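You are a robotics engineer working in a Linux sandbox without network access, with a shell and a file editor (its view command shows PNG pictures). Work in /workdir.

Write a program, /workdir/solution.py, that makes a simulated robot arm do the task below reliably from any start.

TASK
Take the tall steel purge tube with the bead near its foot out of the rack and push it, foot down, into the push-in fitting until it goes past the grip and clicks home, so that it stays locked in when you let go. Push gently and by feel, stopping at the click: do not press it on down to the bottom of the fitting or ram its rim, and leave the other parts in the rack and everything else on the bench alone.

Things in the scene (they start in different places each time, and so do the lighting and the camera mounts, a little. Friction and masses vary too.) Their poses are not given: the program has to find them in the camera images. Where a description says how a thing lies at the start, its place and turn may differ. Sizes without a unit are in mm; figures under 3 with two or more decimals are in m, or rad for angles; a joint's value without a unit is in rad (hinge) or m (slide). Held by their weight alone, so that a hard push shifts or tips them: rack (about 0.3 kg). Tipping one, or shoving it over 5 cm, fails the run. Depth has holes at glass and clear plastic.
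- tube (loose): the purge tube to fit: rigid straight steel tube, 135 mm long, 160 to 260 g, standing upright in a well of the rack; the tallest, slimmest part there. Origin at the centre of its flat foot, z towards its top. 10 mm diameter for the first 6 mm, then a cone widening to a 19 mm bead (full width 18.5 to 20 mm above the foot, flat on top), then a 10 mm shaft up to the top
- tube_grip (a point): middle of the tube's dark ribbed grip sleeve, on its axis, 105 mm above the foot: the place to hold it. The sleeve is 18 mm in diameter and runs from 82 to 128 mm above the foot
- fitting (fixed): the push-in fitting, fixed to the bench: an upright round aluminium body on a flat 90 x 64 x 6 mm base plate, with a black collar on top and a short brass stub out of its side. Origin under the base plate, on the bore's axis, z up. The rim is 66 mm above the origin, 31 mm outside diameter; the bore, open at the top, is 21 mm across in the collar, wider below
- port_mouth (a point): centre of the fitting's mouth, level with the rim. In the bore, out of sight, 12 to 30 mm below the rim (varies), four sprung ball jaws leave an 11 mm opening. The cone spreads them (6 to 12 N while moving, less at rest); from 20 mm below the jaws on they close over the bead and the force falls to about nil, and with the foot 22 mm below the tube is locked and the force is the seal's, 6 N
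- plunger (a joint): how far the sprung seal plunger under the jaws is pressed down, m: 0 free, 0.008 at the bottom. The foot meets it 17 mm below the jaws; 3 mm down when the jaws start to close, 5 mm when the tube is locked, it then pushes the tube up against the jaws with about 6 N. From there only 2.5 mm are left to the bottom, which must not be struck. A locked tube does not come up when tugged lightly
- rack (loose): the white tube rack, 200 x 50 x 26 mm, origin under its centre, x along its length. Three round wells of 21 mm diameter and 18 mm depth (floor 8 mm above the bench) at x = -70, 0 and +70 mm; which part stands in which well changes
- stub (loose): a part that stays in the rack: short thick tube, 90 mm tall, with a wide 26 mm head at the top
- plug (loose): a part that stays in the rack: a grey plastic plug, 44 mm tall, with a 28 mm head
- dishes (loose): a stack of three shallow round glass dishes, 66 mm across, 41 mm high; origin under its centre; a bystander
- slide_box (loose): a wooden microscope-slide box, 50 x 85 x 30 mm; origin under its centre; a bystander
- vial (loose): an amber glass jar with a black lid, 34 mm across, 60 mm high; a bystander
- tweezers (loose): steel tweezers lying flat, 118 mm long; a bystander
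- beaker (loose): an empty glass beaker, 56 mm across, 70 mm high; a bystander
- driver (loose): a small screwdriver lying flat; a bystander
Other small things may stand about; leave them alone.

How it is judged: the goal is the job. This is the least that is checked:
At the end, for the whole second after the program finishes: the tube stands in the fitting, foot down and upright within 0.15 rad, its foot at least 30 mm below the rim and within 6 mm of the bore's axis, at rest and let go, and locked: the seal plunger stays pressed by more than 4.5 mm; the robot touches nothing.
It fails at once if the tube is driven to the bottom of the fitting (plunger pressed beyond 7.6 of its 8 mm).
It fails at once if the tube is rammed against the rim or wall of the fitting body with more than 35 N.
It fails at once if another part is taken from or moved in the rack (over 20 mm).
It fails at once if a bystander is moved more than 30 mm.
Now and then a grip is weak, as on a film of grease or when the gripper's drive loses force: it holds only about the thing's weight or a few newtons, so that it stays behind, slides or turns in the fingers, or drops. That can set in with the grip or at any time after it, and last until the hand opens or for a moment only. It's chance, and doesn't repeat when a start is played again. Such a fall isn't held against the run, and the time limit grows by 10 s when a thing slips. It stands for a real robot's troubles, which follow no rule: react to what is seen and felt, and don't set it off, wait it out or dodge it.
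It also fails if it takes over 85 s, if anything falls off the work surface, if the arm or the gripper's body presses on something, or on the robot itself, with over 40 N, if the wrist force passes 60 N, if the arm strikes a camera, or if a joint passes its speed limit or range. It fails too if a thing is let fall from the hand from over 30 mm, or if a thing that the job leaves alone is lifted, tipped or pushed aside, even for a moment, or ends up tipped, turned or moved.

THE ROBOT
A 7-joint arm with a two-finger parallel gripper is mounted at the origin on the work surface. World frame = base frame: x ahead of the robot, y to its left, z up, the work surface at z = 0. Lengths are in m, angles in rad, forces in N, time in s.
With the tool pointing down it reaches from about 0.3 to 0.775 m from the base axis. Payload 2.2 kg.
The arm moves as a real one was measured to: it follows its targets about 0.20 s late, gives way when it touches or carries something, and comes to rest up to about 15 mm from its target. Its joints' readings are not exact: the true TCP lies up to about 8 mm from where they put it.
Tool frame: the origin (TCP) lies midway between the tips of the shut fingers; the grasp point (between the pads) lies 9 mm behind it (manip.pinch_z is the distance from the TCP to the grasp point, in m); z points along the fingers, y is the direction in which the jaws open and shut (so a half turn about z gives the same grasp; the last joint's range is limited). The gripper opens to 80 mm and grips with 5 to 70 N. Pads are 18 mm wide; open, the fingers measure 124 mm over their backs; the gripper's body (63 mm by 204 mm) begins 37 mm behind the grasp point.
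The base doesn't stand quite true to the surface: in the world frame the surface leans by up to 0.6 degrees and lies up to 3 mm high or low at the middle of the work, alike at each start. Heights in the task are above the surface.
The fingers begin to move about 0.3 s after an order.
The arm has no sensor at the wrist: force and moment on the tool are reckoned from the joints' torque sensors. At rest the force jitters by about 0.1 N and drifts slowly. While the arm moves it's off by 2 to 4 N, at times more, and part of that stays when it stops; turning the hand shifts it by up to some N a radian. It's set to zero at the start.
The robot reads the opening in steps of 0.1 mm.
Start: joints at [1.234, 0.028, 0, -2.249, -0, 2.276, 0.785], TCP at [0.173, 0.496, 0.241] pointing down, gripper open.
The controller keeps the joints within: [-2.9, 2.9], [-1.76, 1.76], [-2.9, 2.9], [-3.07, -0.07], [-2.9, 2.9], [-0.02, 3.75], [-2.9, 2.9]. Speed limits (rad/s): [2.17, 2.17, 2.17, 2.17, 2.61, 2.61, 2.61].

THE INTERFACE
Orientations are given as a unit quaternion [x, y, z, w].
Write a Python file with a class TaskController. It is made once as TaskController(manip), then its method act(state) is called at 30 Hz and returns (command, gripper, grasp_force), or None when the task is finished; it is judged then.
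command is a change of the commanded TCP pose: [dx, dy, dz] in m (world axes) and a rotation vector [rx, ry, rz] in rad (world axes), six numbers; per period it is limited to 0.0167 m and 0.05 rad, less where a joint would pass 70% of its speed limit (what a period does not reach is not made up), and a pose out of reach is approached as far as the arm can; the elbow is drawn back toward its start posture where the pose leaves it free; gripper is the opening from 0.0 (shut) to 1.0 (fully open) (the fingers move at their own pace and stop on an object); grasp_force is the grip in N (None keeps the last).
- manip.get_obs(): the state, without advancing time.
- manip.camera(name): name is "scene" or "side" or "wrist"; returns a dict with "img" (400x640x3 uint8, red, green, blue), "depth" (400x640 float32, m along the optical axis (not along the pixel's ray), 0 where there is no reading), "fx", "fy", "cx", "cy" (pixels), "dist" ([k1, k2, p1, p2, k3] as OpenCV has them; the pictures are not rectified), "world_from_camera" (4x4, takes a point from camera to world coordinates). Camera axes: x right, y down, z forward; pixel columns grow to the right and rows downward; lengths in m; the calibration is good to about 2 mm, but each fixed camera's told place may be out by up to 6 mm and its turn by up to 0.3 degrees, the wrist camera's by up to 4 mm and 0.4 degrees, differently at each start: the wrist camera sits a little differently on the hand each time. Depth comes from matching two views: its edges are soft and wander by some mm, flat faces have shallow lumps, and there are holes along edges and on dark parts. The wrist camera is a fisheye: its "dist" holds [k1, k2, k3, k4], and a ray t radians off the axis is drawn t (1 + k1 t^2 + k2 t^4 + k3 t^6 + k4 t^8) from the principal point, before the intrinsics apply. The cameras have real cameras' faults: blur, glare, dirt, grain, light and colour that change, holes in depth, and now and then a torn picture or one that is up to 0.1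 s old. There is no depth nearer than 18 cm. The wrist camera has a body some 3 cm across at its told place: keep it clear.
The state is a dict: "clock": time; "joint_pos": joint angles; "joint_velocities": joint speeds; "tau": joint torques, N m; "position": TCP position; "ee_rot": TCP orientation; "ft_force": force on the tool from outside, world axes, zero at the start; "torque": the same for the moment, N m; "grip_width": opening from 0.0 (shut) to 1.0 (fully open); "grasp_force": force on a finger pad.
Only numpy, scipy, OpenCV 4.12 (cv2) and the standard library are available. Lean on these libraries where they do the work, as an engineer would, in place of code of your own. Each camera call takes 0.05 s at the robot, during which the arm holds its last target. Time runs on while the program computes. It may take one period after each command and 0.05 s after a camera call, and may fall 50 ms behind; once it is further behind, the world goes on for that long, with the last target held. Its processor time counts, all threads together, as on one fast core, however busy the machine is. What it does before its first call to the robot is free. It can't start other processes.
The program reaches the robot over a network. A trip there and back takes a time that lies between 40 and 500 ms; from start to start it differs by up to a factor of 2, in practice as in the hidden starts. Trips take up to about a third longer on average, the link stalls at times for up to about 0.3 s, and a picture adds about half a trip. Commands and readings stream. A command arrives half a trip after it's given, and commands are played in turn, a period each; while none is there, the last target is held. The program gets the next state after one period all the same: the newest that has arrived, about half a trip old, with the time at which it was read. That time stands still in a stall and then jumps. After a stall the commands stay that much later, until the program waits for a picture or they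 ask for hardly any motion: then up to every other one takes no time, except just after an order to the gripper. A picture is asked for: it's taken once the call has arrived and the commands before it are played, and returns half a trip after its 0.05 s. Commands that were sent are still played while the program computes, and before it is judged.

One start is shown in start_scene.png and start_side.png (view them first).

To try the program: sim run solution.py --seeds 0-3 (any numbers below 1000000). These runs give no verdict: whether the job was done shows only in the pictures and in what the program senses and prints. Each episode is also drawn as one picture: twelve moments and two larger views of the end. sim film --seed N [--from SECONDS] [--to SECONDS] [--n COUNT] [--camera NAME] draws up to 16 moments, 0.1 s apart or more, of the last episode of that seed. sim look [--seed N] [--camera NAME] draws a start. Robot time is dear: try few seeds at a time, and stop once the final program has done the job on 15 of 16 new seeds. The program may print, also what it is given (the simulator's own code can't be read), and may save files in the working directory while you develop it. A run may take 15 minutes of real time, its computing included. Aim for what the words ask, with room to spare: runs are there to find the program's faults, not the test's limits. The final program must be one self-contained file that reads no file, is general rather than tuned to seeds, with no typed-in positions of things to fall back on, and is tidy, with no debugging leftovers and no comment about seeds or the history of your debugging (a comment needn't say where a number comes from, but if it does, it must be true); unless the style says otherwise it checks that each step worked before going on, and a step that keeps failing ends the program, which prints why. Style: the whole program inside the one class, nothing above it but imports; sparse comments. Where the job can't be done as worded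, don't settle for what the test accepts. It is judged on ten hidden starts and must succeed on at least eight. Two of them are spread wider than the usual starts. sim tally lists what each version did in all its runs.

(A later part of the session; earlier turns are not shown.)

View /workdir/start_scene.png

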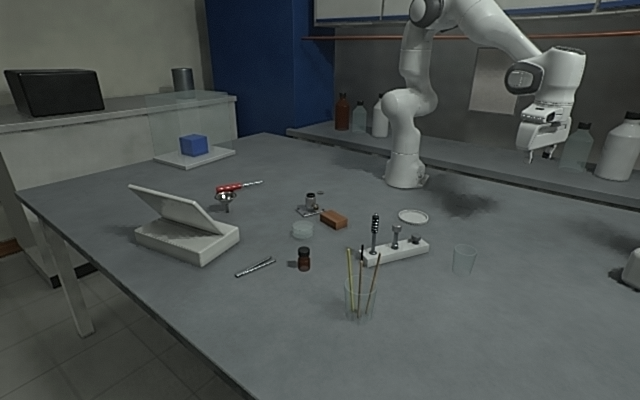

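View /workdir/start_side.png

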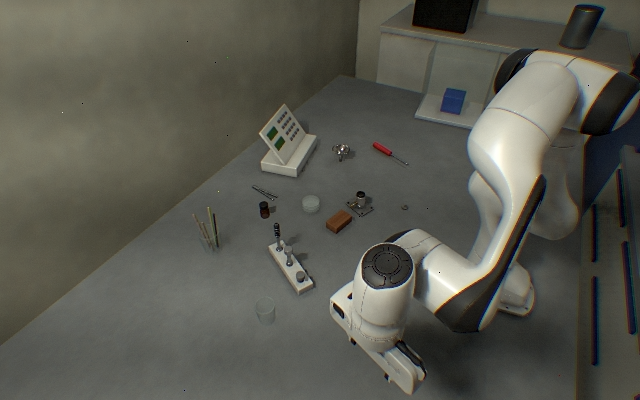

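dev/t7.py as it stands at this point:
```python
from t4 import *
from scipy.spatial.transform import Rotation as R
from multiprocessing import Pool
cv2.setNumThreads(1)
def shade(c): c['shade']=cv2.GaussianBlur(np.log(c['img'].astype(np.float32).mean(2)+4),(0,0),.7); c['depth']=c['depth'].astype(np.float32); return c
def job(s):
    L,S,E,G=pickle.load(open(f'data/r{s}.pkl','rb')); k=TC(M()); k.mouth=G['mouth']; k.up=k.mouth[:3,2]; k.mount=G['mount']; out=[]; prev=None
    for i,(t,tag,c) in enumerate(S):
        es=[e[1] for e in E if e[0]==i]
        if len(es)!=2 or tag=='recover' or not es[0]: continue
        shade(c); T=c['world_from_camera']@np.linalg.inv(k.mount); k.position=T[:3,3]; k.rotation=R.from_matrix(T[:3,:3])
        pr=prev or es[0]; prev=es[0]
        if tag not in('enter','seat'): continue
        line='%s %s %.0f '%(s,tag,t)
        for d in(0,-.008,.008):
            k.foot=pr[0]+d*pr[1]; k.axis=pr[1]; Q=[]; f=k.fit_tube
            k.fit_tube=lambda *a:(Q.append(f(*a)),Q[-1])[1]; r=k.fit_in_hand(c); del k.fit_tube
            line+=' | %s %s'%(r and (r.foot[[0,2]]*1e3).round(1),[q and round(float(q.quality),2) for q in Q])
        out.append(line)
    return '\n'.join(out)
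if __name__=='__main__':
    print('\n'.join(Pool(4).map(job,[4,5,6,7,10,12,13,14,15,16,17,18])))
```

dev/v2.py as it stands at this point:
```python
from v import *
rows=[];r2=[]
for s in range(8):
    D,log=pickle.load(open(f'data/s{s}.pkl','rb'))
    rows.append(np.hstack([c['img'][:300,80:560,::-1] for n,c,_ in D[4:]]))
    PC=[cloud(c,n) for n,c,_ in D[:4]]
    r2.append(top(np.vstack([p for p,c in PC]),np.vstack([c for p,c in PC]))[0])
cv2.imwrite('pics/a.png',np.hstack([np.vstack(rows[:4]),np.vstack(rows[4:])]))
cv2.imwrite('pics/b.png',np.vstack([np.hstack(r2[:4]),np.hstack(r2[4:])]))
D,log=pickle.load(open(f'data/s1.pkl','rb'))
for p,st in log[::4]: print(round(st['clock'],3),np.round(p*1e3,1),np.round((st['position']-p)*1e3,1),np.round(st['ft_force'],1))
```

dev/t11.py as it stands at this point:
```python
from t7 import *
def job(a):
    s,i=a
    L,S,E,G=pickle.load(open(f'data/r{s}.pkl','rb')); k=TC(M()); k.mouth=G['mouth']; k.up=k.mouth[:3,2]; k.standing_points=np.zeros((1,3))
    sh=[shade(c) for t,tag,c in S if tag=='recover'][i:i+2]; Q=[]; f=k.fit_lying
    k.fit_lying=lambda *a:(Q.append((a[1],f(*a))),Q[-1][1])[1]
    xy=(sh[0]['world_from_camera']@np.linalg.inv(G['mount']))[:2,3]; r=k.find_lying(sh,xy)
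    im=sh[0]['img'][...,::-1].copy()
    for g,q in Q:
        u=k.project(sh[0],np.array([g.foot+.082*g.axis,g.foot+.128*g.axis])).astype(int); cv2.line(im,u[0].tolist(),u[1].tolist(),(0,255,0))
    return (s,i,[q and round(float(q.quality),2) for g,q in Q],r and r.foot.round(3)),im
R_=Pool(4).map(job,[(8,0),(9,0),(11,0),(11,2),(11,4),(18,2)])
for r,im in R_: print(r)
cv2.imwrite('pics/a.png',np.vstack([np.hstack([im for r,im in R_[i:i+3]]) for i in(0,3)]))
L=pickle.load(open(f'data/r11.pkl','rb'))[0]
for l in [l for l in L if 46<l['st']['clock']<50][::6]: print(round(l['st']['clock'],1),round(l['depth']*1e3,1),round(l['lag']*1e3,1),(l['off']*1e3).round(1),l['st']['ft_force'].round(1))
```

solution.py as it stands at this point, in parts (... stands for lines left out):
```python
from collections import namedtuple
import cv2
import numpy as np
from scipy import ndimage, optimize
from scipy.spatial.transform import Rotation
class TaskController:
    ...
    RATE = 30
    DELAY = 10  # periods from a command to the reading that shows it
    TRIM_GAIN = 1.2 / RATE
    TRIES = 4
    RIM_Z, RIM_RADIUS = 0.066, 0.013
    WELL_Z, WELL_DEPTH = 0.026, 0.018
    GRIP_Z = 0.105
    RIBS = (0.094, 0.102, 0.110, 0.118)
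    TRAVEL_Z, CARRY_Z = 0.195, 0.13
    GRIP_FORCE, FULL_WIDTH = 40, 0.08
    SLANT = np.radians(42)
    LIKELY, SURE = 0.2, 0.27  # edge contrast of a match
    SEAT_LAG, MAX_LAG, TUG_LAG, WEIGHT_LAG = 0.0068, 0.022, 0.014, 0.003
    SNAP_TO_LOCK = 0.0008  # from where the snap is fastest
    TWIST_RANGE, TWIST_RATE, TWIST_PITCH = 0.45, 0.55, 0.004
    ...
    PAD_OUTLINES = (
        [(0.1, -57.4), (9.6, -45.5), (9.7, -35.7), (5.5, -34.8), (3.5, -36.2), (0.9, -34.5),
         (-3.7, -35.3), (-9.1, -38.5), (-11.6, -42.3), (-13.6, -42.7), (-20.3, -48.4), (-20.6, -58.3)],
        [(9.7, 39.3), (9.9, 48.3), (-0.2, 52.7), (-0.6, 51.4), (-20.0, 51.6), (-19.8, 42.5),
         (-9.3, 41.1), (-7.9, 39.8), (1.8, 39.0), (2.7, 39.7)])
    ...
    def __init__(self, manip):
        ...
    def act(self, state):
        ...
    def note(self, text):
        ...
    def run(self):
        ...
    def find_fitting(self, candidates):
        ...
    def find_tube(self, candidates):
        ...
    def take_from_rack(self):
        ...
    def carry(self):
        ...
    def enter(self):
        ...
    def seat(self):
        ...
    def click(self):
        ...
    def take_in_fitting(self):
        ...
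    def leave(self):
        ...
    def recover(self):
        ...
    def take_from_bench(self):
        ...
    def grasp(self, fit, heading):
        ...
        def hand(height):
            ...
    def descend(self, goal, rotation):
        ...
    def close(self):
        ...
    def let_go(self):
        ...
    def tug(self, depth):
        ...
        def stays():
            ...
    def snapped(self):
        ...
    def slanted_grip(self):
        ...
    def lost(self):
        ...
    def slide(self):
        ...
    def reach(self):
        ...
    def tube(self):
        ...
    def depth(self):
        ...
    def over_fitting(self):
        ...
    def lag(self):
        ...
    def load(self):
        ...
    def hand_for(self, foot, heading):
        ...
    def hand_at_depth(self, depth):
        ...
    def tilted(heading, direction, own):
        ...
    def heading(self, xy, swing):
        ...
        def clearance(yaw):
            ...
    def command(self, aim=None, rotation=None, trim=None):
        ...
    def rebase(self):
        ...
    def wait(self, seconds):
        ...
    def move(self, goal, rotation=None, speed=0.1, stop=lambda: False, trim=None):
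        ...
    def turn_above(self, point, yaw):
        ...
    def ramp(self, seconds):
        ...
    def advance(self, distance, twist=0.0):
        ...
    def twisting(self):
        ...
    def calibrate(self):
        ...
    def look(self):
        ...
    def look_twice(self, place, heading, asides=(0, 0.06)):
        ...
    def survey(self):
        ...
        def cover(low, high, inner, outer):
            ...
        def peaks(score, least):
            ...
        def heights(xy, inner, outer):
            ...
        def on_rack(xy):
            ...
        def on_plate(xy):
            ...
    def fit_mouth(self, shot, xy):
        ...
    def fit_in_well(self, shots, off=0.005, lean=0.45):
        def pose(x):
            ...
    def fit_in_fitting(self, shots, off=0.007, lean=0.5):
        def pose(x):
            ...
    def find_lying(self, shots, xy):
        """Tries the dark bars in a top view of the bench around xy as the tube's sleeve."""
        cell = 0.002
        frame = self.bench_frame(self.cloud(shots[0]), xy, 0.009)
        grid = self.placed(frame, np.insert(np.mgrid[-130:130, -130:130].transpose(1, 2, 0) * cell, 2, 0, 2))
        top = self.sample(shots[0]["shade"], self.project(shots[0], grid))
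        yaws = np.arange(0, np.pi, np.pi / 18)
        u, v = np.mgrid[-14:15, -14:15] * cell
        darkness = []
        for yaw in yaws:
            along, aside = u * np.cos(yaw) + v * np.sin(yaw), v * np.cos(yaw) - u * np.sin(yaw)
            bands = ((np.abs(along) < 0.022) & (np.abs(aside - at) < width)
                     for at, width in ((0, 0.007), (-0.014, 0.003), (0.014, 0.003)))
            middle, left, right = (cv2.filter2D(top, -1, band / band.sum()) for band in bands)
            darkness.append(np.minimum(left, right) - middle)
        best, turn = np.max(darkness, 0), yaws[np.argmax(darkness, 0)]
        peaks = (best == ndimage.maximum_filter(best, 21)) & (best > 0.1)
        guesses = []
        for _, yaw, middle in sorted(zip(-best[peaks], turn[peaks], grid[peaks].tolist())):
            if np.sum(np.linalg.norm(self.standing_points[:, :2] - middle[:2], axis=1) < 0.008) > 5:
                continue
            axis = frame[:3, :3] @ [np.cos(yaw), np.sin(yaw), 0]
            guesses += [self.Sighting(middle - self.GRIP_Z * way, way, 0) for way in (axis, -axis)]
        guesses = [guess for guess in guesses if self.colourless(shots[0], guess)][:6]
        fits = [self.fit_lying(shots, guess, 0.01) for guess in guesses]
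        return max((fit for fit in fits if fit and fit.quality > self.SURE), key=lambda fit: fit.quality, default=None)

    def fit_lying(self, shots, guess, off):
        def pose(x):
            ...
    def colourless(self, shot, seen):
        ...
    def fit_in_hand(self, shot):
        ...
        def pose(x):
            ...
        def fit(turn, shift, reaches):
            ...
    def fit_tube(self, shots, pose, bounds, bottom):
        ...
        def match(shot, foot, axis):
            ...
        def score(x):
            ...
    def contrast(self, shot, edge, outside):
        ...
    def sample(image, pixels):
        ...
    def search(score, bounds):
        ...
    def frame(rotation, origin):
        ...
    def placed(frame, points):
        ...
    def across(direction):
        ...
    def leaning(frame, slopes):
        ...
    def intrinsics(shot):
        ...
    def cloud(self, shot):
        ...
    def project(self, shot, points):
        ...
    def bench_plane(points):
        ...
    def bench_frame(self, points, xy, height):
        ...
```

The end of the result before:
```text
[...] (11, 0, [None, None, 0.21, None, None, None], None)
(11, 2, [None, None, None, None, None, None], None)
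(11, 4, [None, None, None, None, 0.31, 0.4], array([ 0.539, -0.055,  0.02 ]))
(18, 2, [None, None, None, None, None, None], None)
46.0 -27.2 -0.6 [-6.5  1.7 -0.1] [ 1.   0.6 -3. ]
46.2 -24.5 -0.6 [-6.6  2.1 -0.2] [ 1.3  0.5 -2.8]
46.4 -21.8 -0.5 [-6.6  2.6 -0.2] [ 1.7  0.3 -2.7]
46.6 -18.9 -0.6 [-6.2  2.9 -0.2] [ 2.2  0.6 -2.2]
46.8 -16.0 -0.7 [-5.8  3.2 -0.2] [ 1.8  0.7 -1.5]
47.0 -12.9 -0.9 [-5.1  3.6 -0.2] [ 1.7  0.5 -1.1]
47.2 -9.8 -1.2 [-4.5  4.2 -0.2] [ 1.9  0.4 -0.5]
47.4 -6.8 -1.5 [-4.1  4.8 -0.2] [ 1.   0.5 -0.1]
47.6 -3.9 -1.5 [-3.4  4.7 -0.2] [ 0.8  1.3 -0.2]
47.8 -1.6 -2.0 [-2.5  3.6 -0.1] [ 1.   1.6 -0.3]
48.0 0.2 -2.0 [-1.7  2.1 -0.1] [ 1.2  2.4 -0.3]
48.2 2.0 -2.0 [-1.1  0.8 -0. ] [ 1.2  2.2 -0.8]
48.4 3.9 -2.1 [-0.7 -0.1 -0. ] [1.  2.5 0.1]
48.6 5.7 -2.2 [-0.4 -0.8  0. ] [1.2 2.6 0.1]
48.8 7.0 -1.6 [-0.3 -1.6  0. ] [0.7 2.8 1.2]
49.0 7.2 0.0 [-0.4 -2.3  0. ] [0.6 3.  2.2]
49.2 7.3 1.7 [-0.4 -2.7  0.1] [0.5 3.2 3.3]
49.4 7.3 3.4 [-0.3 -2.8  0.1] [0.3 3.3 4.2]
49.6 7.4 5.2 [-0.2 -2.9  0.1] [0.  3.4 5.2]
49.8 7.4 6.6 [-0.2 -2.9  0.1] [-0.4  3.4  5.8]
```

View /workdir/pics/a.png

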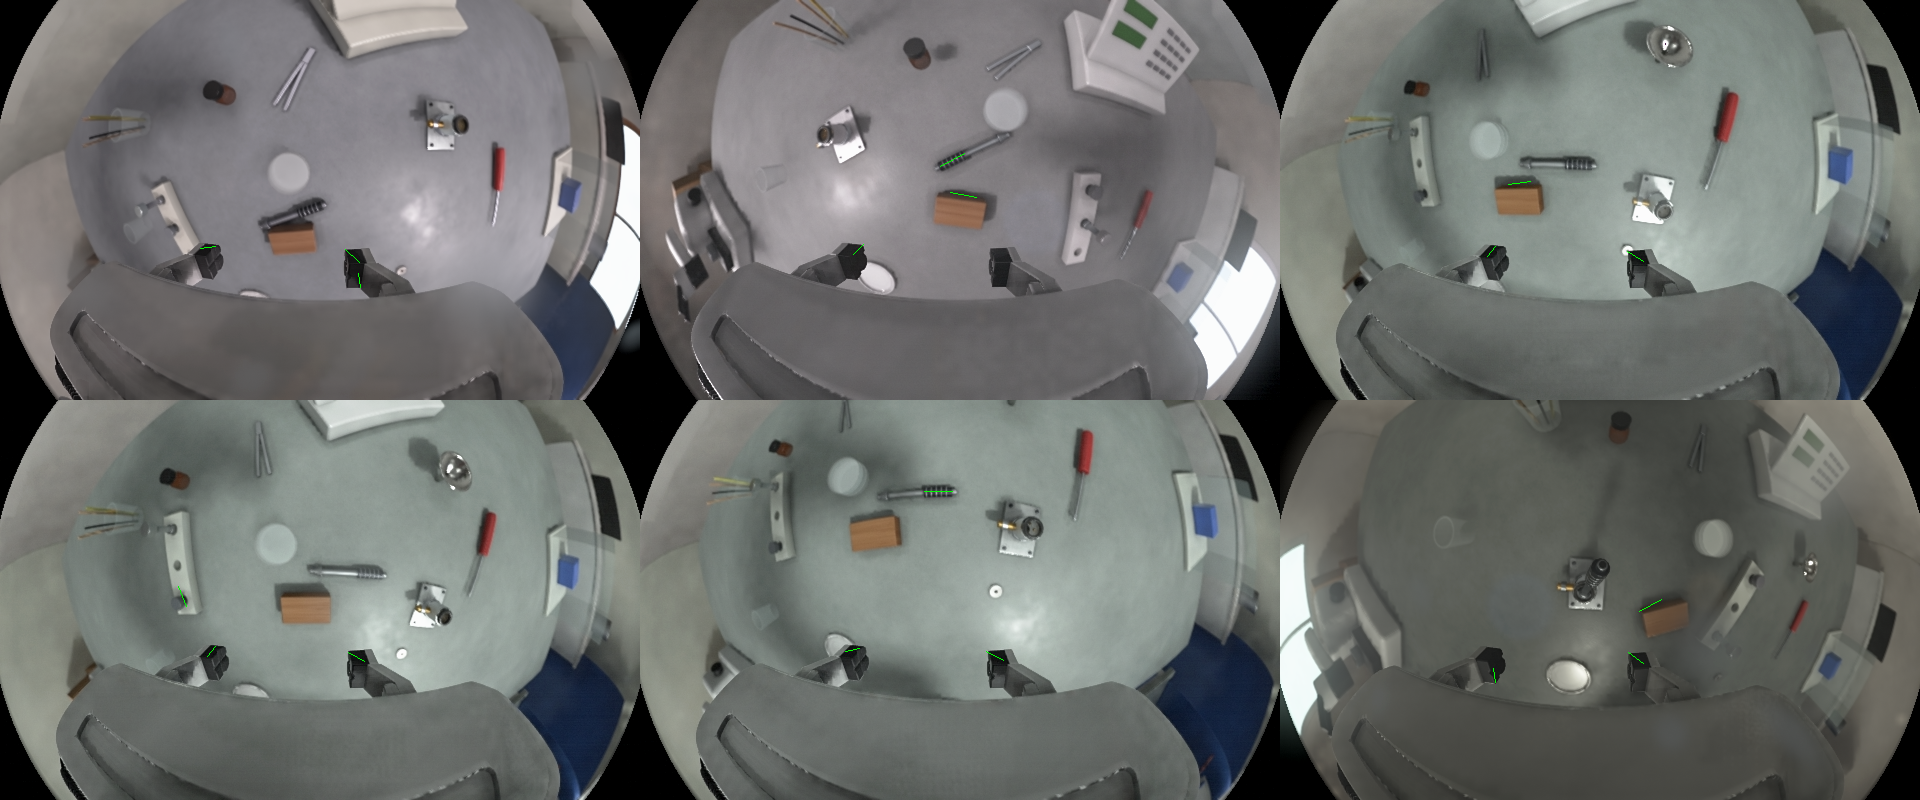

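```bash
cd /workdir; python3 - <<'E'
s=open('solution.py').read()
def rep(a,b,n=1):
    global s
    assert s.count(a)==n,(s.count(a),a); s=s.replace(a,b)
rep('''        top = self.sample(shots[0]["shade"], self.project(shots[0], grid))
''','''        pixels = self.project(shots[0], grid)
        top = self.sample(shots[0]["shade"], pixels)
        clear_of_hand = pixels[..., 1] < self.project(dict(shots[0], world_from_camera=self.mount), np.array([0.014, 0, 0]))[1]
''')
rep("        best, turn = np.max(darkness, 0), yaws","        best, turn = np.max(darkness, 0) * clear_of_hand, yaws")
rep("guess)][:6]","guess)][:8]")
open('solution.py','w').write(s)
E
sed -i 's/k.standing_points=np.zeros((1,3))/k.standing_points=np.zeros((1,3)); k.mount=G["mount"]/' dev/t11.py; OMP_NUM_THREADS=1 OPENBLAS_NUM_THREADS=1 python3 dev/t11.py | head -6
cat > dev/t12.py <<'E'
from t7 import *
class M2:
    pinch_z=.0088
    def camera(s,n): return s.d[n]
for s in range(8):
    D,log=pickle.load(open(f'data/s{s}.pkl','rb')); m=M2()
    for a,b in((0,1),(0,0),(1,1)):
        m.d={'scene':D[a][1],'side':D[b][1]}; t,f=TC(m).survey(); print(s,a,b,np.round(t,2).tolist(),np.round(f,2).tolist())
L=pickle.load(open(f'data/r12.pkl','rb'))[0]
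print([(round(l['st']['clock'],1),round(l['st']['grasp_force']),round(l['st']['grip_width']*80,1)) for l in L if l['op']==0 and 10<l['st']['clock']<16 and (abs(l['st']['grasp_force']-40)>2)])
E
python3 dev/t12.py; cat solution.py
```

```text
(8, 0, [0.29, 0.42, None, 0.22, None, None, None, None], array([0.506, 0.07 , 0.017]))
(9, 0, [None, None, 0.41, 0.34, None, None, None, None], array([ 0.646, -0.044,  0.011]))
(11, 0, [None, None, 0.2, 0.26, 0.23, 0.22, None, None], None)
(11, 2, [None, None, None, None, None, None, None, 0.31], array([ 0.555, -0.055,  0.006]))
(11, 4, [0.31, 0.4, None, None, None, None, None, None], array([ 0.539, -0.055,  0.02 ]))
(18, 2, [None, None, None, None, None, None], None)
0 0 1 [[0.58, 0.12]] [[0.49, -0.16], [0.63, 0.08], [0.77, -0.16]]
0 0 0 [[0.58, 0.12]] [[0.49, -0.16], [0.64, 0.07], [0.78, -0.16]]
0 1 1 [[0.58, 0.12]] [[0.49, -0.16], [0.63, 0.08], [0.65, -0.37]]
1 0 1 [[0.58, -0.13]] [[0.61, 0.15], [0.64, -0.12], [0.78, -0.16]]
1 0 0 [[0.58, -0.13]] [[0.62, 0.15], [0.65, -0.12], [0.78, 0.16]]
1 1 1 [[0.58, -0.13]] [[0.61, 0.15], [0.64, -0.12], [0.77, -0.17]]
2 0 1 [[0.58, 0.17]] [[0.64, -0.19], [0.64, 0.18], [0.78, -0.15]]
2 0 0 [[0.58, 0.18]] [[0.64, -0.19], [0.78, -0.15], [0.64, 0.18]]
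2 1 1 [[0.58, 0.18]] [[0.65, -0.19], [0.65, 0.18], [0.74, 0.13]]
3 0 1 [[0.44, -0.29]] [[0.47, 0.27], [0.51, -0.28], [0.74, 0.18]]
3 0 0 [[0.44, -0.29]] [[0.47, 0.27], [0.5, -0.28], [0.74, 0.18]]
3 1 1 [[0.44, -0.29]] [[0.47, 0.27], [0.74, 0.18], [0.51, -0.28]]
4 0 1 [[0.59, 0.22]] [[0.66, -0.19], [0.48, 0.29], [0.76, 0.15]]
4 0 0 [[0.59, 0.22]] [[0.66, -0.19], [0.48, 0.29], [0.63, -0.36]]
4 1 1 [[0.6, 0.22]] [[0.66, -0.19], [0.76, 0.15], [0.76, -0.16]]
5 0 1 [[0.55, -0.1]] [[0.66, 0.23], [0.68, -0.33], [0.67, -0.32]]
5 0 0 [[0.55, -0.1]] [[0.67, 0.23], [0.67, -0.37], [0.64, -0.36]]
5 1 1 [[0.54, -0.09]] [[0.66, 0.23], [0.68, -0.35], [0.47, -0.09]]
6 0 1 [[0.53, 0.07]] [[0.67, -0.06], [0.6, 0.06], [0.64, -0.36]]
6 0 0 [[0.53, 0.07]] [[0.68, -0.07], [0.6, 0.06], [0.65, -0.37]]
6 1 1 [[0.53, 0.07]] [[0.67, -0.06], [0.77, -0.16], [0.67, -0.36]]
7 0 1 [[0.56, -0.17]] [[0.52, 0.18], [0.5, -0.13], [0.72, 0.14]]
7 0 0 [[0.55, -0.17]] [[0.52, 0.19], [0.49, -0.14], [0.78, -0.16]]
7 1 1 [[0.56, -0.17]] [[0.52, 0.18], [0.72, 0.14], [0.5, -0.14]]
[(11.5, 24, 17.2), (11.6, 18, 17.4)]
from collections import namedtuple

import cv2
import numpy as np
from scipy import ndimage, optimize
from scipy.spatial.transform import Rotation


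class TaskController:
    """Takes the purge tube from the rack and clicks it into the fitting.

    The job is a chain of steps, each a generator that yields one command a period and returns
    the next step. The arm is soft, so the push is felt as lag: how far the hand stays behind its
    command, about 1.6 mm a newton.
    """

    RATE = 30
    DELAY = 10  # periods from a command to the reading that shows it
    TRIM_GAIN = 1.2 / RATE
    TRIES = 4

    RIM_Z, RIM_RADIUS = 0.066, 0.013
    WELL_Z, WELL_DEPTH = 0.026, 0.018
    GRIP_Z = 0.105
    RIBS = (0.094, 0.102, 0.110, 0.118)
    TRAVEL_Z, CARRY_Z = 0.195, 0.13
    GRIP_FORCE, FULL_WIDTH = 40, 0.08
    SLANT = np.radians(42)
    LIKELY, SURE = 0.2, 0.27  # edge contrast of a match

    SEAT_LAG, MAX_LAG, TUG_LAG, WEIGHT_LAG = 0.0068, 0.022, 0.014, 0.003
    SNAP_TO_LOCK = 0.0008  # from where the snap is fastest
    TWIST_RANGE, TWIST_RATE, TWIST_PITCH = 0.45, 0.55, 0.004

    # Outlines of the open pads as the wrist camera sees them: tool x, y in mm at the grasp point's height.
    PAD_OUTLINES = (
        [(0.1, -57.4), (9.6, -45.5), (9.7, -35.7), (5.5, -34.8), (3.5, -36.2), (0.9, -34.5),
         (-3.7, -35.3), (-9.1, -38.5), (-11.6, -42.3), (-13.6, -42.7), (-20.3, -48.4), (-20.6, -58.3)],
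        [(9.7, 39.3), (9.9, 48.3), (-0.2, 52.7), (-0.6, 51.4), (-20.0, 51.6), (-19.8, 42.5),
         (-9.3, 41.1), (-7.9, 39.8), (1.8, 39.0), (2.7, 39.7)])

    Sighting = namedtuple("Sighting", "foot axis quality")

    def __init__(self, manip):
        self.manip = manip
        self.pinch = manip.pinch_z
        self.opening = 1.0
        self.job = self.run()

    def act(self, state):
        self.state = state
        self.position = np.array(state["position"])
        self.rotation = Rotation.from_quat(state["ee_rot"])
        try:
            return next(self.job), self.opening, self.GRIP_FORCE
        except StopIteration:
            return None
        except RuntimeError as reason:
            print("Stopped:", reason)
            return None

    def note(self, text):
        print(f"{self.state['clock']:5.1f} s  {text}")

    # ---- The job

    def run(self):
        self.rebase()
        self.commands = [self.position] * self.DELAY
        self.calibrate()
        tubes, fittings = self.survey()
        yield from self.find_fitting(fittings)
        yield from self.find_tube(tubes)
        step, runs = self.take_from_rack, {}
        while step:
            runs[step] = runs.get(step, 0) + 1
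            if runs[step] > self.TRIES:
                raise RuntimeError(f"the step {step.__name__} keeps failing")
            step = yield from step()

    def find_fitting(self, candidates):
        for xy in candidates:
            self.fitting_heading = self.heading(xy, self.TWIST_RANGE + 0.1)
            for aside in (0, 0.02, -0.02):
                above = np.r_[xy, self.TRAVEL_Z] + self.fitting_heading.apply([0, aside, 0])
                yield from self.move(above, self.fitting_heading, 0.3)
                yield from self.wait(0.4)
                self.mouth = self.fit_mouth(self.look(), xy)
                if self.mouth is not None:
                    self.up = self.mouth[:3, 2]
                    return self.note(f"mouth at {self.mouth[:3, 3].round(4)}")
        raise RuntimeError("the fitting was not found")

    def find_tube(self, candidates):
        for xy in candidates:
            self.rack_heading = self.heading(xy, 0)
            yield from self.move(np.r_[xy, self.TRAVEL_Z], self.rack_heading, 0.3)
            yield from self.wait(0.4)
            for _ in range(2):
                self.shots = [self.look()]
                self.well = self.bench_frame(self.cloud(self.shots[0]), xy, self.WELL_Z)
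                self.seen = self.fit_in_well(self.shots, 0.025, 0.03)
                if self.seen:
                    self.well[:3, 3] = self.seen.foot + self.WELL_DEPTH * self.seen.axis
                    return self.note(f"tube at {self.seen.foot.round(4)}")
        raise RuntimeError("the tube was not found")

    def take_from_rack(self):
        if (yield from self.grasp(self.fit_in_well, self.rack_heading)):
            # The foot stays in the well until the tube is seen to follow. Rising, the arm sags outward.
            axis, start = self.tube()[1], self.aim
            outward = np.r_[start[:2], 0] / np.hypot(*start[:2])
            yield from self.move(start + 0.02 * axis - 0.0045 * outward, speed=0.04)
            yield from self.wait(0.3)
            if self.slide() < 0.003:
                yield from self.move(self.aim + 0.03 * axis)
                return self.carry
            yield from self.move(start, speed=0.04)
        self.note("the grip did not hold in the rack")
        return self.recover

    def carry(self):
        yield from self.move(*self.hand_for(np.r_[self.tube()[0][:2], self.CARRY_Z], self.aim_rotation), 0.2, self.lost)
        yield from self.move(*self.hand_at_depth(self.RIM_Z - self.CARRY_Z), 0.25, self.lost)
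        return self.recover if self.lost() else self.enter

    def enter(self):
        yield from self.move(*self.hand_at_depth(-0.045 - 0.05 * abs(self.axis[0])), 0.06, self.lost)
        yield from self.wait(0.3)
        if self.slide() == np.inf:
            return self.recover
        mouth = self.fit_mouth(self.last_shot, self.mouth[:2, 3])
        if mouth is not None:
            self.mouth[:3, 3] = mouth[:3, 3]
        self.rebase()
        yield from self.move(*self.hand_at_depth(-0.03), 0.03)
        lags = []
        while self.depth() < 0.012:
            if self.lost():
                return self.recover
            if self.depth() > -0.008:
                lags.append(self.lag())
                if lags[-1] - np.median(lags) > 0.006:
                    self.note("the foot met the rim")
                    return self.enter
            yield self.advance((0.009 if lags else 0.014) / self.RATE)
        self.free_lag = np.median(lags)
        return self.seat

    def seat(self):
        """Lowers the cone onto the jaws and leans on them, short of the click."""
        self.trace = []
        while self.load() < self.SEAT_LAG and self.depth() < 0.05 and not self.lost():
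            leaning = self.load() > 0.004 and self.depth() > 0.02
            if leaning and self.snapped():
                break
            yield self.advance((0.004 if leaning else 0.007) / self.RATE)
        yield from self.wait(0.1)
        if self.slide() > 0.003 or abs(self.axis[0]) > 0.2:
            self.note("the tube sits badly in the fingers and is gripped anew")
            while self.load() > -0.002:
                yield self.advance(-0.015 / self.RATE)
            return self.recover
        if not 0.018 < self.depth() < 0.055:
            self.note(f"held up {1000 * self.depth():.1f} mm below the rim, where the jaws cannot be")
            return self.enter
        return self.click

    def click(self):
        # Twisting takes the jaws' friction off the push, so the arm is less wound up when they give way.
        twist, start = self.twisting(), self.depth()
        while not self.snapped():
            if self.load() > self.MAX_LAG or self.depth() > start + 0.017 or self.lost():
                self.note("no click")
                yield from self.tug(self.depth())
                return self.recover
            yield next(twist)
        for _ in range(self.DELAY):
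            yield self.command()
            self.snapped()
        clock, travel = np.array(self.trace[-self.RATE:]).T
        speed = np.diff(travel) / np.maximum(np.diff(clock), 0.5 / self.RATE)
        fastest = np.average((travel[1:] + travel[:-1]) / 2, weights=np.maximum(speed, 1e-6) ** 4)
        lock = self.depth() + fastest - travel[-1] + self.SNAP_TO_LOCK
        self.note(f"click: lock at {1000 * lock:.1f} mm, foot at {1000 * self.depth():.1f} mm")
        while self.depth() < lock and self.load() < 0.012:
            yield self.advance(0.002 / self.RATE)
        return self.leave if (yield from self.tug(lock)) else self.recover

    def take_in_fitting(self):
        if not (yield from self.grasp(self.fit_in_fitting, self.fitting_heading)):
            self.note("the grip did not hold in the fitting")
            return self.recover
        self.free_lag = self.lag() - self.WEIGHT_LAG
        yield from self.move(*self.hand_at_depth(self.depth()), 0.02)
        yield from self.wait(0.3)
        locked = yield from self.tug(self.depth())
        return self.leave if locked else self.seat if self.followed else self.recover

    def leave(self):
        locked_at = self.depth()
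        yield from self.let_go()
        yield from self.look_twice(self.aim, self.aim_rotation)
        seen = self.fit_in_fitting(self.shots, 0.002, 0.05)
        if seen and seen.quality > self.SURE and (self.mouth[:3, 3] - seen.foot) @ self.up > max(locked_at - 0.008, 0.03):
            return self.note(f"done: the tube is locked, its foot {1000 * locked_at:.0f} mm below the rim")
        self.note("the tube does not stand where it locked")
        return self.recover

    def recover(self):
        """Lets go, finds where the tube is now and takes the job up from there."""
        here = self.position[:2]
        yield from self.let_go()
        for frame, heading, fit, step in ((self.well, self.rack_heading, self.fit_in_well, self.take_from_rack),
                                          (self.mouth, self.fitting_heading, self.fit_in_fitting, self.take_in_fitting)):
            if np.linalg.norm(here - frame[:2, 3]) < 0.075:
                yield from self.look_twice(np.r_[frame[:2, 3], self.TRAVEL_Z], heading, (-0.09, 0.06))
                self.seen = fit(self.shots)
                if self.seen and self.seen.quality > self.SURE:
                    return step
        middle = (self.well[:2, 3] + self.mouth[:2, 3]) / 2
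        for xy in (here, middle, 0.7 * here, 1.7 * here - 0.7 * middle):
            xy = xy * np.clip(np.hypot(*xy), 0.38, 0.68) / np.hypot(*xy)
            yield from self.move(np.r_[self.aim[:2], 0.23], speed=0.2)
            yield from self.look_twice(np.r_[xy, 0.23], self.fitting_heading)
            self.seen = self.find_lying(self.shots, xy)
            if self.seen:
                return self.take_from_bench
        raise RuntimeError("the tube was dropped and cannot be found")

    def take_from_bench(self):
        """Grips the lying tube aslant, so that it stands upright with the hand slanting the other way."""
        self.note(f"the tube lies at {self.seen.foot.round(3)}")
        goal, yaw, rotation = self.slanted_grip()
        yield from self.turn_above(goal - 0.07 * rotation.apply([0, 0, 1]), yaw)
        self.opening = 0.55
        yield from self.move(goal - 0.07 * rotation.apply([0, 0, 1]), rotation, 0.15)
        yield from self.wait(0.35)
        self.seen = self.fit_lying(self.shots + [self.look()], self.seen, 0.005)
        if not self.seen or self.seen.quality < self.SURE:
            return self.recover
        goal, yaw, rotation = self.slanted_grip()
        self.rebase()
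        yield from self.descend(goal, rotation)
        if not (yield from self.close()):
            return self.recover
        yield from self.move(self.aim + 0.025 * self.up, speed=0.06)
        yield from self.wait(0.2)
        if self.slide() > 0.015:
            yield from self.move(goal, speed=0.06)
            return self.recover
        yield from self.move(np.r_[self.aim[:2], 0.24], speed=0.2, stop=self.lost)
        sideways = np.arctan2(self.mouth[1, 3], self.mouth[0, 3]) + np.pi / 2
        self.carry_heading = Rotation.from_euler("xz", [np.pi, sideways])
        yield from self.turn_above(self.aim, sideways)
        return self.carry

    # ---- Handling

    def grasp(self, fit, heading):
        """Grips the standing tube's sleeve and tells whether it is held."""
        def hand(height):
            foot, axis, _ = self.seen
            return foot + (self.GRIP_Z - self.pinch + height) * axis, self.tilted(heading, axis, [0, 0, -1])
        yield from self.move(*hand(0.055))
        yield from self.wait(0.35)
        self.seen = fit(self.shots + [self.look()]) or self.seen
        self.rebase()
        yield from self.descend(*hand(0))
        self.carry_heading = self.fitting_heading
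        return (yield from self.close()) and self.slide() < np.inf

    def descend(self, goal, rotation):
        """Brings the open pads down along the fingers, working off sideways errors on the way."""
        way = rotation.apply([0, 0, 1])
        yield from self.move(goal - 0.8 * ((goal - self.aim) @ way) * way, rotation)
        yield from self.move(goal, speed=0.03, trim=self.across(way))
        yield from self.wait(0.2)
        jaws = rotation.apply([0, 1, 0])
< truncated lines 311-507 >
...(a + np.outer((np.arange(count) + 0.5) / count, b - a))
                outside.append(edge[-1] + 0.001 * np.array([b[1] - a[1], a[0] - b[0]]) / length)
        edge, outside = (np.insert(np.vstack(p), 2, -self.pinch, 1) for p in (edge, outside))
        self.mount_fix = np.eye(4)
        for _ in range(self.TRIES):
            shot = self.look()
            self.mount = np.linalg.inv(self.frame(self.rotation, self.position)) @ shot["world_from_camera"]
            shot["world_from_camera"] = self.mount
            shift, quality = self.search(
                lambda d: self.contrast(shot, edge - d[:, None], outside - d[:, None]).mean(1), [(-0.007, 0.007)] * 3)
            if quality > 0.35:
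                self.mount_fix[:3, 3] = shift @ self.mount[:3, :3]
                self.mount = self.mount @ self.mount_fix
                return
        raise RuntimeError("the wrist camera does not show the pads")

    def look(self):
        shot = dict(self.manip.camera("wrist"))
        shot["world_from_camera"] = shot["world_from_camera"] @ self.mount_fix
        shot["shade"] = cv2.GaussianBlur(np.log(shot["img"].astype(np.float32).mean(2) + 4), (0, 0), 0.7)
        self.last_shot = shot
        return shot

    def look_twice(self, place, heading, asides=(0, 0.06)):
        self.shots = []
        for aside in asides:
            yield from self.move(place + heading.apply([0, aside, 0]), heading, 0.2)
            yield from self.wait(0.3)
            self.shots.append(self.look())

    def survey(self):
        """Likely places of the tube and of the fitting, best first, from the fixed cameras' depth."""
        clouds = []
        for name in ("scene", "side"):
            points = self.cloud(self.manip.camera(name))
            reach = np.hypot(*points[:, :2].T)
            points = points[(reach > 0.25) & (reach < 0.9) & (points[:, 0] > 0) & (points[:, 2] < 0.21)]
            plane = self.bench_plane(points)
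            points[:, 2] -= points[:, :2] @ plane[:2] + plane[2]
            clouds.append(points)
        points = np.vstack(clouds)
        self.standing_points = points[points[:, 2] > 0.015]
        cell = 0.004
        edges = np.arange(0, 0.91, cell), np.arange(-0.9, 0.91, cell)
        radius = np.hypot(*np.mgrid[-15:16, -15:16]) * cell

        def cover(low, high, inner, outer):
            layer = points[(points[:, 2] > low) & (points[:, 2] < high)]
            filled = np.histogram2d(*layer[:, :2].T, edges)[0] > 0
            return cv2.filter2D(filled.astype(np.float32), -1, ((radius >= inner) & (radius < outer)).astype(np.float32))

        def peaks(score, least):
            labels, count = ndimage.label(score > least)
            cells = np.reshape(ndimage.center_of_mass(score - least, labels, range(1, count + 1)), (-1, 2))
            return [xy for xy in (cells + 0.5) * cell + [edges[0][0], edges[1][0]] if np.hypot(*xy) < 0.8]

        def heights(xy, inner, outer):
            distance = np.linalg.norm(points[:, :2] - xy, axis=1)
            return points[(distance > inner) & (distance < outer), 2]

        def on_rack(xy):
            return np.sum(np.abs(heights(xy, 0.012, 0.035) - 0.024) < 0.008)

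        def on_plate(xy):
            around = heights(xy, 0.022, 0.032)
            return np.sum(np.abs(around - 0.007) < 0.003) / (len(around) + 10)

        tubes = peaks(cover(0.107, 0.15, 0, 0.014) - cover(0.107, 0.21, 0.025, 0.05) / 2, 4)
        fittings = peaks(cover(0.042, 0.075, 0, 0.019) - cover(0.042, 0.075, 0.026, 0.04) / 2
                         - 2 * cover(0.082, 0.21, 0, 0.03), 18)
        return sorted(tubes, key=on_rack, reverse=True)[:2], sorted(fittings, key=on_plate, reverse=True)[:3]

    def fit_mouth(self, shot, xy):
        """The frame of the fitting's mouth, z out of the bore, if the depth shows its ring near xy."""
        points = self.cloud(shot)
        frame = self.bench_frame(points, xy, self.RIM_Z)
        local = self.placed(np.linalg.inv(frame), points)
        top, centre = local[np.abs(local[:, 2]) < 0.003, :2], np.zeros(2)
        for within in (0.04, 0.02):
            top = top[np.linalg.norm(top - centre, axis=1) < within]
            if len(top) < 60:
                return None
            fit = optimize.least_squares(lambda c: np.linalg.norm(top - c, axis=1) - self.RIM_RADIUS,
                                         np.median(top, 0), loss="soft_l1", f_scale=0.003)
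            centre = fit.x
        sectors = np.histogram(np.arctan2(*(top - centre).T), 12, (-np.pi, np.pi))[0]
        if fit.fun.std() > 0.002 or np.sum(sectors > 2) < 9:
            return None
        frame[:3, 3] = self.placed(frame, np.r_[centre, 0])
        return frame

    def fit_in_well(self, shots, off=0.005, lean=0.45):
        def pose(x):
            axis = self.leaning(self.well, x[:, 2:])
            return self.placed(self.well, np.insert(x[:, :2], 2, 0, 1)) - self.WELL_DEPTH * axis, axis
        return self.fit_tube(shots, pose, [(-off, off)] * 2 + [(-lean, lean)] * 2, "well")

    def fit_in_fitting(self, shots, off=0.007, lean=0.5):
        def pose(x):
            axis = self.leaning(self.mouth, x[:, 3:])
            return self.placed(self.mouth, np.insert(x[:, :2], 2, 0, 1)) - x[:, 2:3] * axis, axis
        return self.fit_tube(shots, pose, [(-off, off)] * 2 + [(0.012, 0.057)] + [(-lean, lean)] * 2, "fitting")

    def find_lying(self, shots, xy):
        """Tries the dark bars in a top view of the bench around xy as the tube's sleeve."""
        cell = 0.002
        frame = self.bench_frame(self.cloud(shots[0]), xy, 0.009)
        grid = self.placed(frame, np.insert(np.mgrid[-130:130, -130:130].transpose(1, 2, 0) * cell, 2, 0, 2))
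        pixels = self.project(shots[0], grid)
        top = self.sample(shots[0]["shade"], pixels)
        clear_of_hand = pixels[..., 1] < self.project(dict(shots[0], world_from_camera=self.mount), np.array([0.014, 0, 0]))[1]
        yaws = np.arange(0, np.pi, np.pi / 18)
        u, v = np.mgrid[-14:15, -14:15] * cell
        darkness = []
        for yaw in yaws:
            along, aside = u * np.cos(yaw) + v * np.sin(yaw), v * np.cos(yaw) - u * np.sin(yaw)
            bands = ((np.abs(along) < 0.022) & (np.abs(aside - at) < width)
                     for at, width in ((0, 0.007), (-0.014, 0.003), (0.014, 0.003)))
            middle, left, right = (cv2.filter2D(top, -1, band / band.sum()) for band in bands)
            darkness.append(np.minimum(left, right) - middle)
        best, turn = np.max(darkness, 0) * clear_of_hand, yaws[np.argmax(darkness, 0)]
        peaks = (best == ndimage.maximum_filter(best, 21)) & (best > 0.1)
        guesses = []
        for _, yaw, middle in sorted(zip(-best[peaks], turn[peaks], grid[peaks].tolist())):
            if np.sum(np.linalg.norm(self.standing_points[:, :2] - middle[:2], axis=1) < 0.008) > 5:
                continue
            axis = frame[:3, :3] @ [np.cos(yaw), np.sin(yaw), 0]
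            guesses += [self.Sighting(middle - self.GRIP_Z * way, way, 0) for way in (axis, -axis)]
        guesses = [guess for guess in guesses if self.colourless(shots[0], guess)][:8]
        fits = [self.fit_lying(shots, guess, 0.01) for guess in guesses]
        return max((fit for fit in fits if fit and fit.quality > self.SURE), key=lambda fit: fit.quality, default=None)

    def fit_lying(self, shots, guess, off):
        def pose(x):
            axis = Rotation.from_rotvec(x[:, 3:] @ [self.up, np.cross(guess.axis, self.up)]).apply(guess.axis)
            return guess.foot + self.GRIP_Z * (guess.axis - axis) + x[:, :3], axis
        seen = self.fit_tube(shots, pose, [(-off, off)] * 2 + [(-0.004, 0.006), (-0.25, 0.25), (-0.1, 0.1)], "bead")
        return seen if seen and self.colourless(shots[-1], seen) else None

    def colourless(self, shot, seen):
        sleeve = seen.foot + np.linspace(0.088, 0.122, 12)[None, :, None] * seen.axis
        colour = np.median(self.sample(shot["img"], self.project(shot, sleeve)), (0, 1))
        return np.ptp(np.log((colour + 8) / (np.median(shot["img"][50:220:4, 160:480:4], (0, 1)) + 8))) < 0.3

    def fit_in_hand(self, shot):
        """Foot and axis in the tool frame. The tube can slide and swing between the pads."""
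        shots = [dict(shot, world_from_camera=self.mount)]
        reach, swing = self.reach(), np.arctan2(self.axis[0], -self.axis[2])
        crossing = self.foot[0] + reach * self.axis[0]
        bottom = "fitting" if self.depth() > 0.01 and self.over_fitting() else "bead"

        def pose(x):
            axis = np.c_[np.sin(swing + x[:, 0]), x[:, 1], -np.cos(swing + x[:, 0])]
            return np.c_[crossing + x[:, 2], x[:, 3], np.full(len(x), -self.pinch)] - x[:, 4:] * axis, axis

        def fit(turn, shift, reaches):
            return self.fit_tube(shots, pose, [(-turn, turn), (-0.006, 0.006), (-shift, shift), (-0.0012, 0.0012), reaches], bottom)

        # A small change is preferred, as one view tells little about shifts along the line of sight.
        near, far = fit(0.1, 0.0003, (reach - 0.004, reach + 0.004)), fit(0.35, 0.007, (0.09, 0.14))
        return far if not near or far and far.quality > near.quality + 0.045 else near

    def fit_tube(self, shots, pose, bounds, bottom):
        """The tube's foot and axis that best match the pictures' edges, None if nothing matches well."""
        sleeve, end, rib, ring = (np.linspace(*span) for span in (
            (0.084, 0.126, 12), (-1.2, 1.2, 8), (-0.8, 0.8, 4), (-2.2, 2.2, 14)))
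        # Height, radius and angle from the eye's side of each edge point; outward and upward part of its light side.
        dark = [(h, 0.008, a, 1, 0) for h in sleeve for a in (-1.45, 1.45)]
        dark += [(0.082, 0.008, a, 1, -1) for a in end] + [(0.128, 0.008, np.pi + a, 1, 1) for a in end]
        dark += [(h - 0.0013 * s, 0.0087, a, 0, s) for h in self.RIBS for a in rib for s in (-1, 1)]
        # The ribs repeat, so the ends of their row count extra: the lowest one, and none above the highest.
        dark += [(h, 0.0087, a, 0, -1) for h in (0.0873, 0.1193, 0.1247) for a in 0.8 * end]
        shaft = np.linspace(0.052, 0.074, 7) if bottom == "fitting" else np.linspace(0.03, 0.066, 7)
        steel = [(h, 0.005, a, 1, 0) for h in shaft for a in (-1.5, 1.5)]
        if bottom == "well":
            dark += [(0.019, 0.0102, a, 1, 0) for a in ring]
        elif bottom == "bead":
            steel += [(0.019, 0.0095, a, 1, 0) for a in ring]
        height, radius, angle, outward, upward = np.array(dark + steel).T[..., None]

        def match(shot, foot, axis):
            sight = shot["world_from_camera"][:3, 3] - foot - self.GRIP_Z * axis
            side = np.cross(axis, sight / np.linalg.norm(sight, axis=-1, keepdims=True))
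            broadside = np.linalg.norm(side, axis=-1, keepdims=True)
            out = (np.cos(angle) * np.cross(side, axis) + np.sin(angle) * side) / broadside
            edge = foot + height * axis + radius * out
            contrast = self.contrast(shot, edge, edge + 0.001 * (outward * out + upward * axis))
            contrast[:, len(dark):] = np.abs(contrast[:, len(dark):])
            # Seen end on, the outline would match any dark ring.
            return contrast.mean(1), np.minimum(broadside[:, 0, 0] / 0.33, 1) ** 2

        def score(x):
            foot, axis = (v[:, None] for v in pose(x))
            contrast, weight = np.swapaxes([match(shot, foot, axis) for shot in shots], 0, 1)
            return (contrast * weight).sum(0) / np.maximum(weight.sum(0), 1)

        best, quality = self.search(score, bounds)
        return self.Sighting(*(v[0] for v in pose(best[None])), quality) if quality > self.LIKELY else None

    def contrast(self, shot, edge, outside):
        """How much lighter the picture is just outside each edge point than just inside, -1 to 1."""
        at = self.project(shot, edge)
        step = self.project(shot, outside) - at
        step *= 1.1 / (np.linalg.norm(step, axis=-1, keepdims=True) + 1e-9)
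        rise = self.sample(shot["shade"], at + step) - self.sample(shot["shade"], at - step)
        return rise / (np.abs(rise) + 0.25)

    @staticmethod
    def sample(image, pixels):
        return cv2.remap(image, pixels.astype(np.float32), None, cv2.INTER_LINEAR, borderMode=cv2.BORDER_REPLICATE)

    @staticmethod
    def search(score, bounds):
        best = optimize.differential_evolution(
            lambda x: -score(x.T), bounds, strategy="rand1bin", popsize=30, maxiter=70, tol=0.005, mutation=(0.3, 0.7),
            recombination=0.9, vectorized=True, updating="deferred", polish=False, seed=0)
        return best.x, -best.fun

    # ---- Geometry

    @staticmethod
    def frame(rotation, origin):
        return np.block([[rotation.as_matrix(), np.reshape(origin, (3, 1))], [np.array([0, 0, 0, 1])]])

    @staticmethod
    def placed(frame, points):
        return points @ frame[:3, :3].T + frame[:3, 3]

    @staticmethod
    def across(direction):
        return np.eye(3) - np.outer(direction, direction)

    @staticmethod
    def leaning(frame, slopes):
        axis = np.insert(slopes, 2, 1, 1) @ frame[:3, :3].T
        return axis / np.linalg.norm(axis, axis=1, keepdims=True)

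    @staticmethod
    def intrinsics(shot):
        return np.array([[shot["fx"], 0, shot["cx"]], [0, shot["fy"], shot["cy"]], [0, 0, 1]])

    def cloud(self, shot):
        v, u = np.nonzero(shot["depth"] > 0)
        undistort = cv2.fisheye.undistortPoints if len(shot["dist"]) == 4 else cv2.undistortPoints
        rays = undistort(np.c_[u, v].astype(float)[:, None], self.intrinsics(shot), np.array(shot["dist"]))[:, 0]
        return self.placed(shot["world_from_camera"], np.insert(rays, 2, 1, 1) * shot["depth"][v, u, None])

    def project(self, shot, points):
        local = self.placed(np.linalg.inv(shot["world_from_camera"]), points.reshape(-1, 3))
        flat = local[:, :2] / np.maximum(local[:, 2:], 1e-3)
        pixels = cv2.fisheye.distortPoints(flat[:, None], self.intrinsics(shot), np.array(shot["dist"]))
        return pixels.reshape(*points.shape[:-1], 2)

    @staticmethod
    def bench_plane(points):
        """Slopes in x and y, and height at the origin, of the bench among the points."""
        points = points[np.abs(points[:, 2]) < 0.03][::5]
        rows = np.insert(points[:, :2], 2, 1, 1)
        keep = np.ones(len(points), bool)
        for tolerance in (0.012, 0.006, 0.004, 0.003, 0.003):
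            plane = np.linalg.lstsq(rows[keep], points[keep, 2], rcond=None)[0]
            keep = np.abs(rows @ plane - points[:, 2]) < tolerance
        return plane

    def bench_frame(self, points, xy, height):
        """A frame square to the bench, at a height above it near xy."""
        plane = self.bench_plane(points[np.linalg.norm(points[:, :2] - xy, axis=1) < 0.18])
        square = Rotation.align_vectors([[-plane[0], -plane[1], 1]], [[0, 0, 1]])[0]
        return self.frame(square, [*xy, plane @ [*xy, 1] + height])
```

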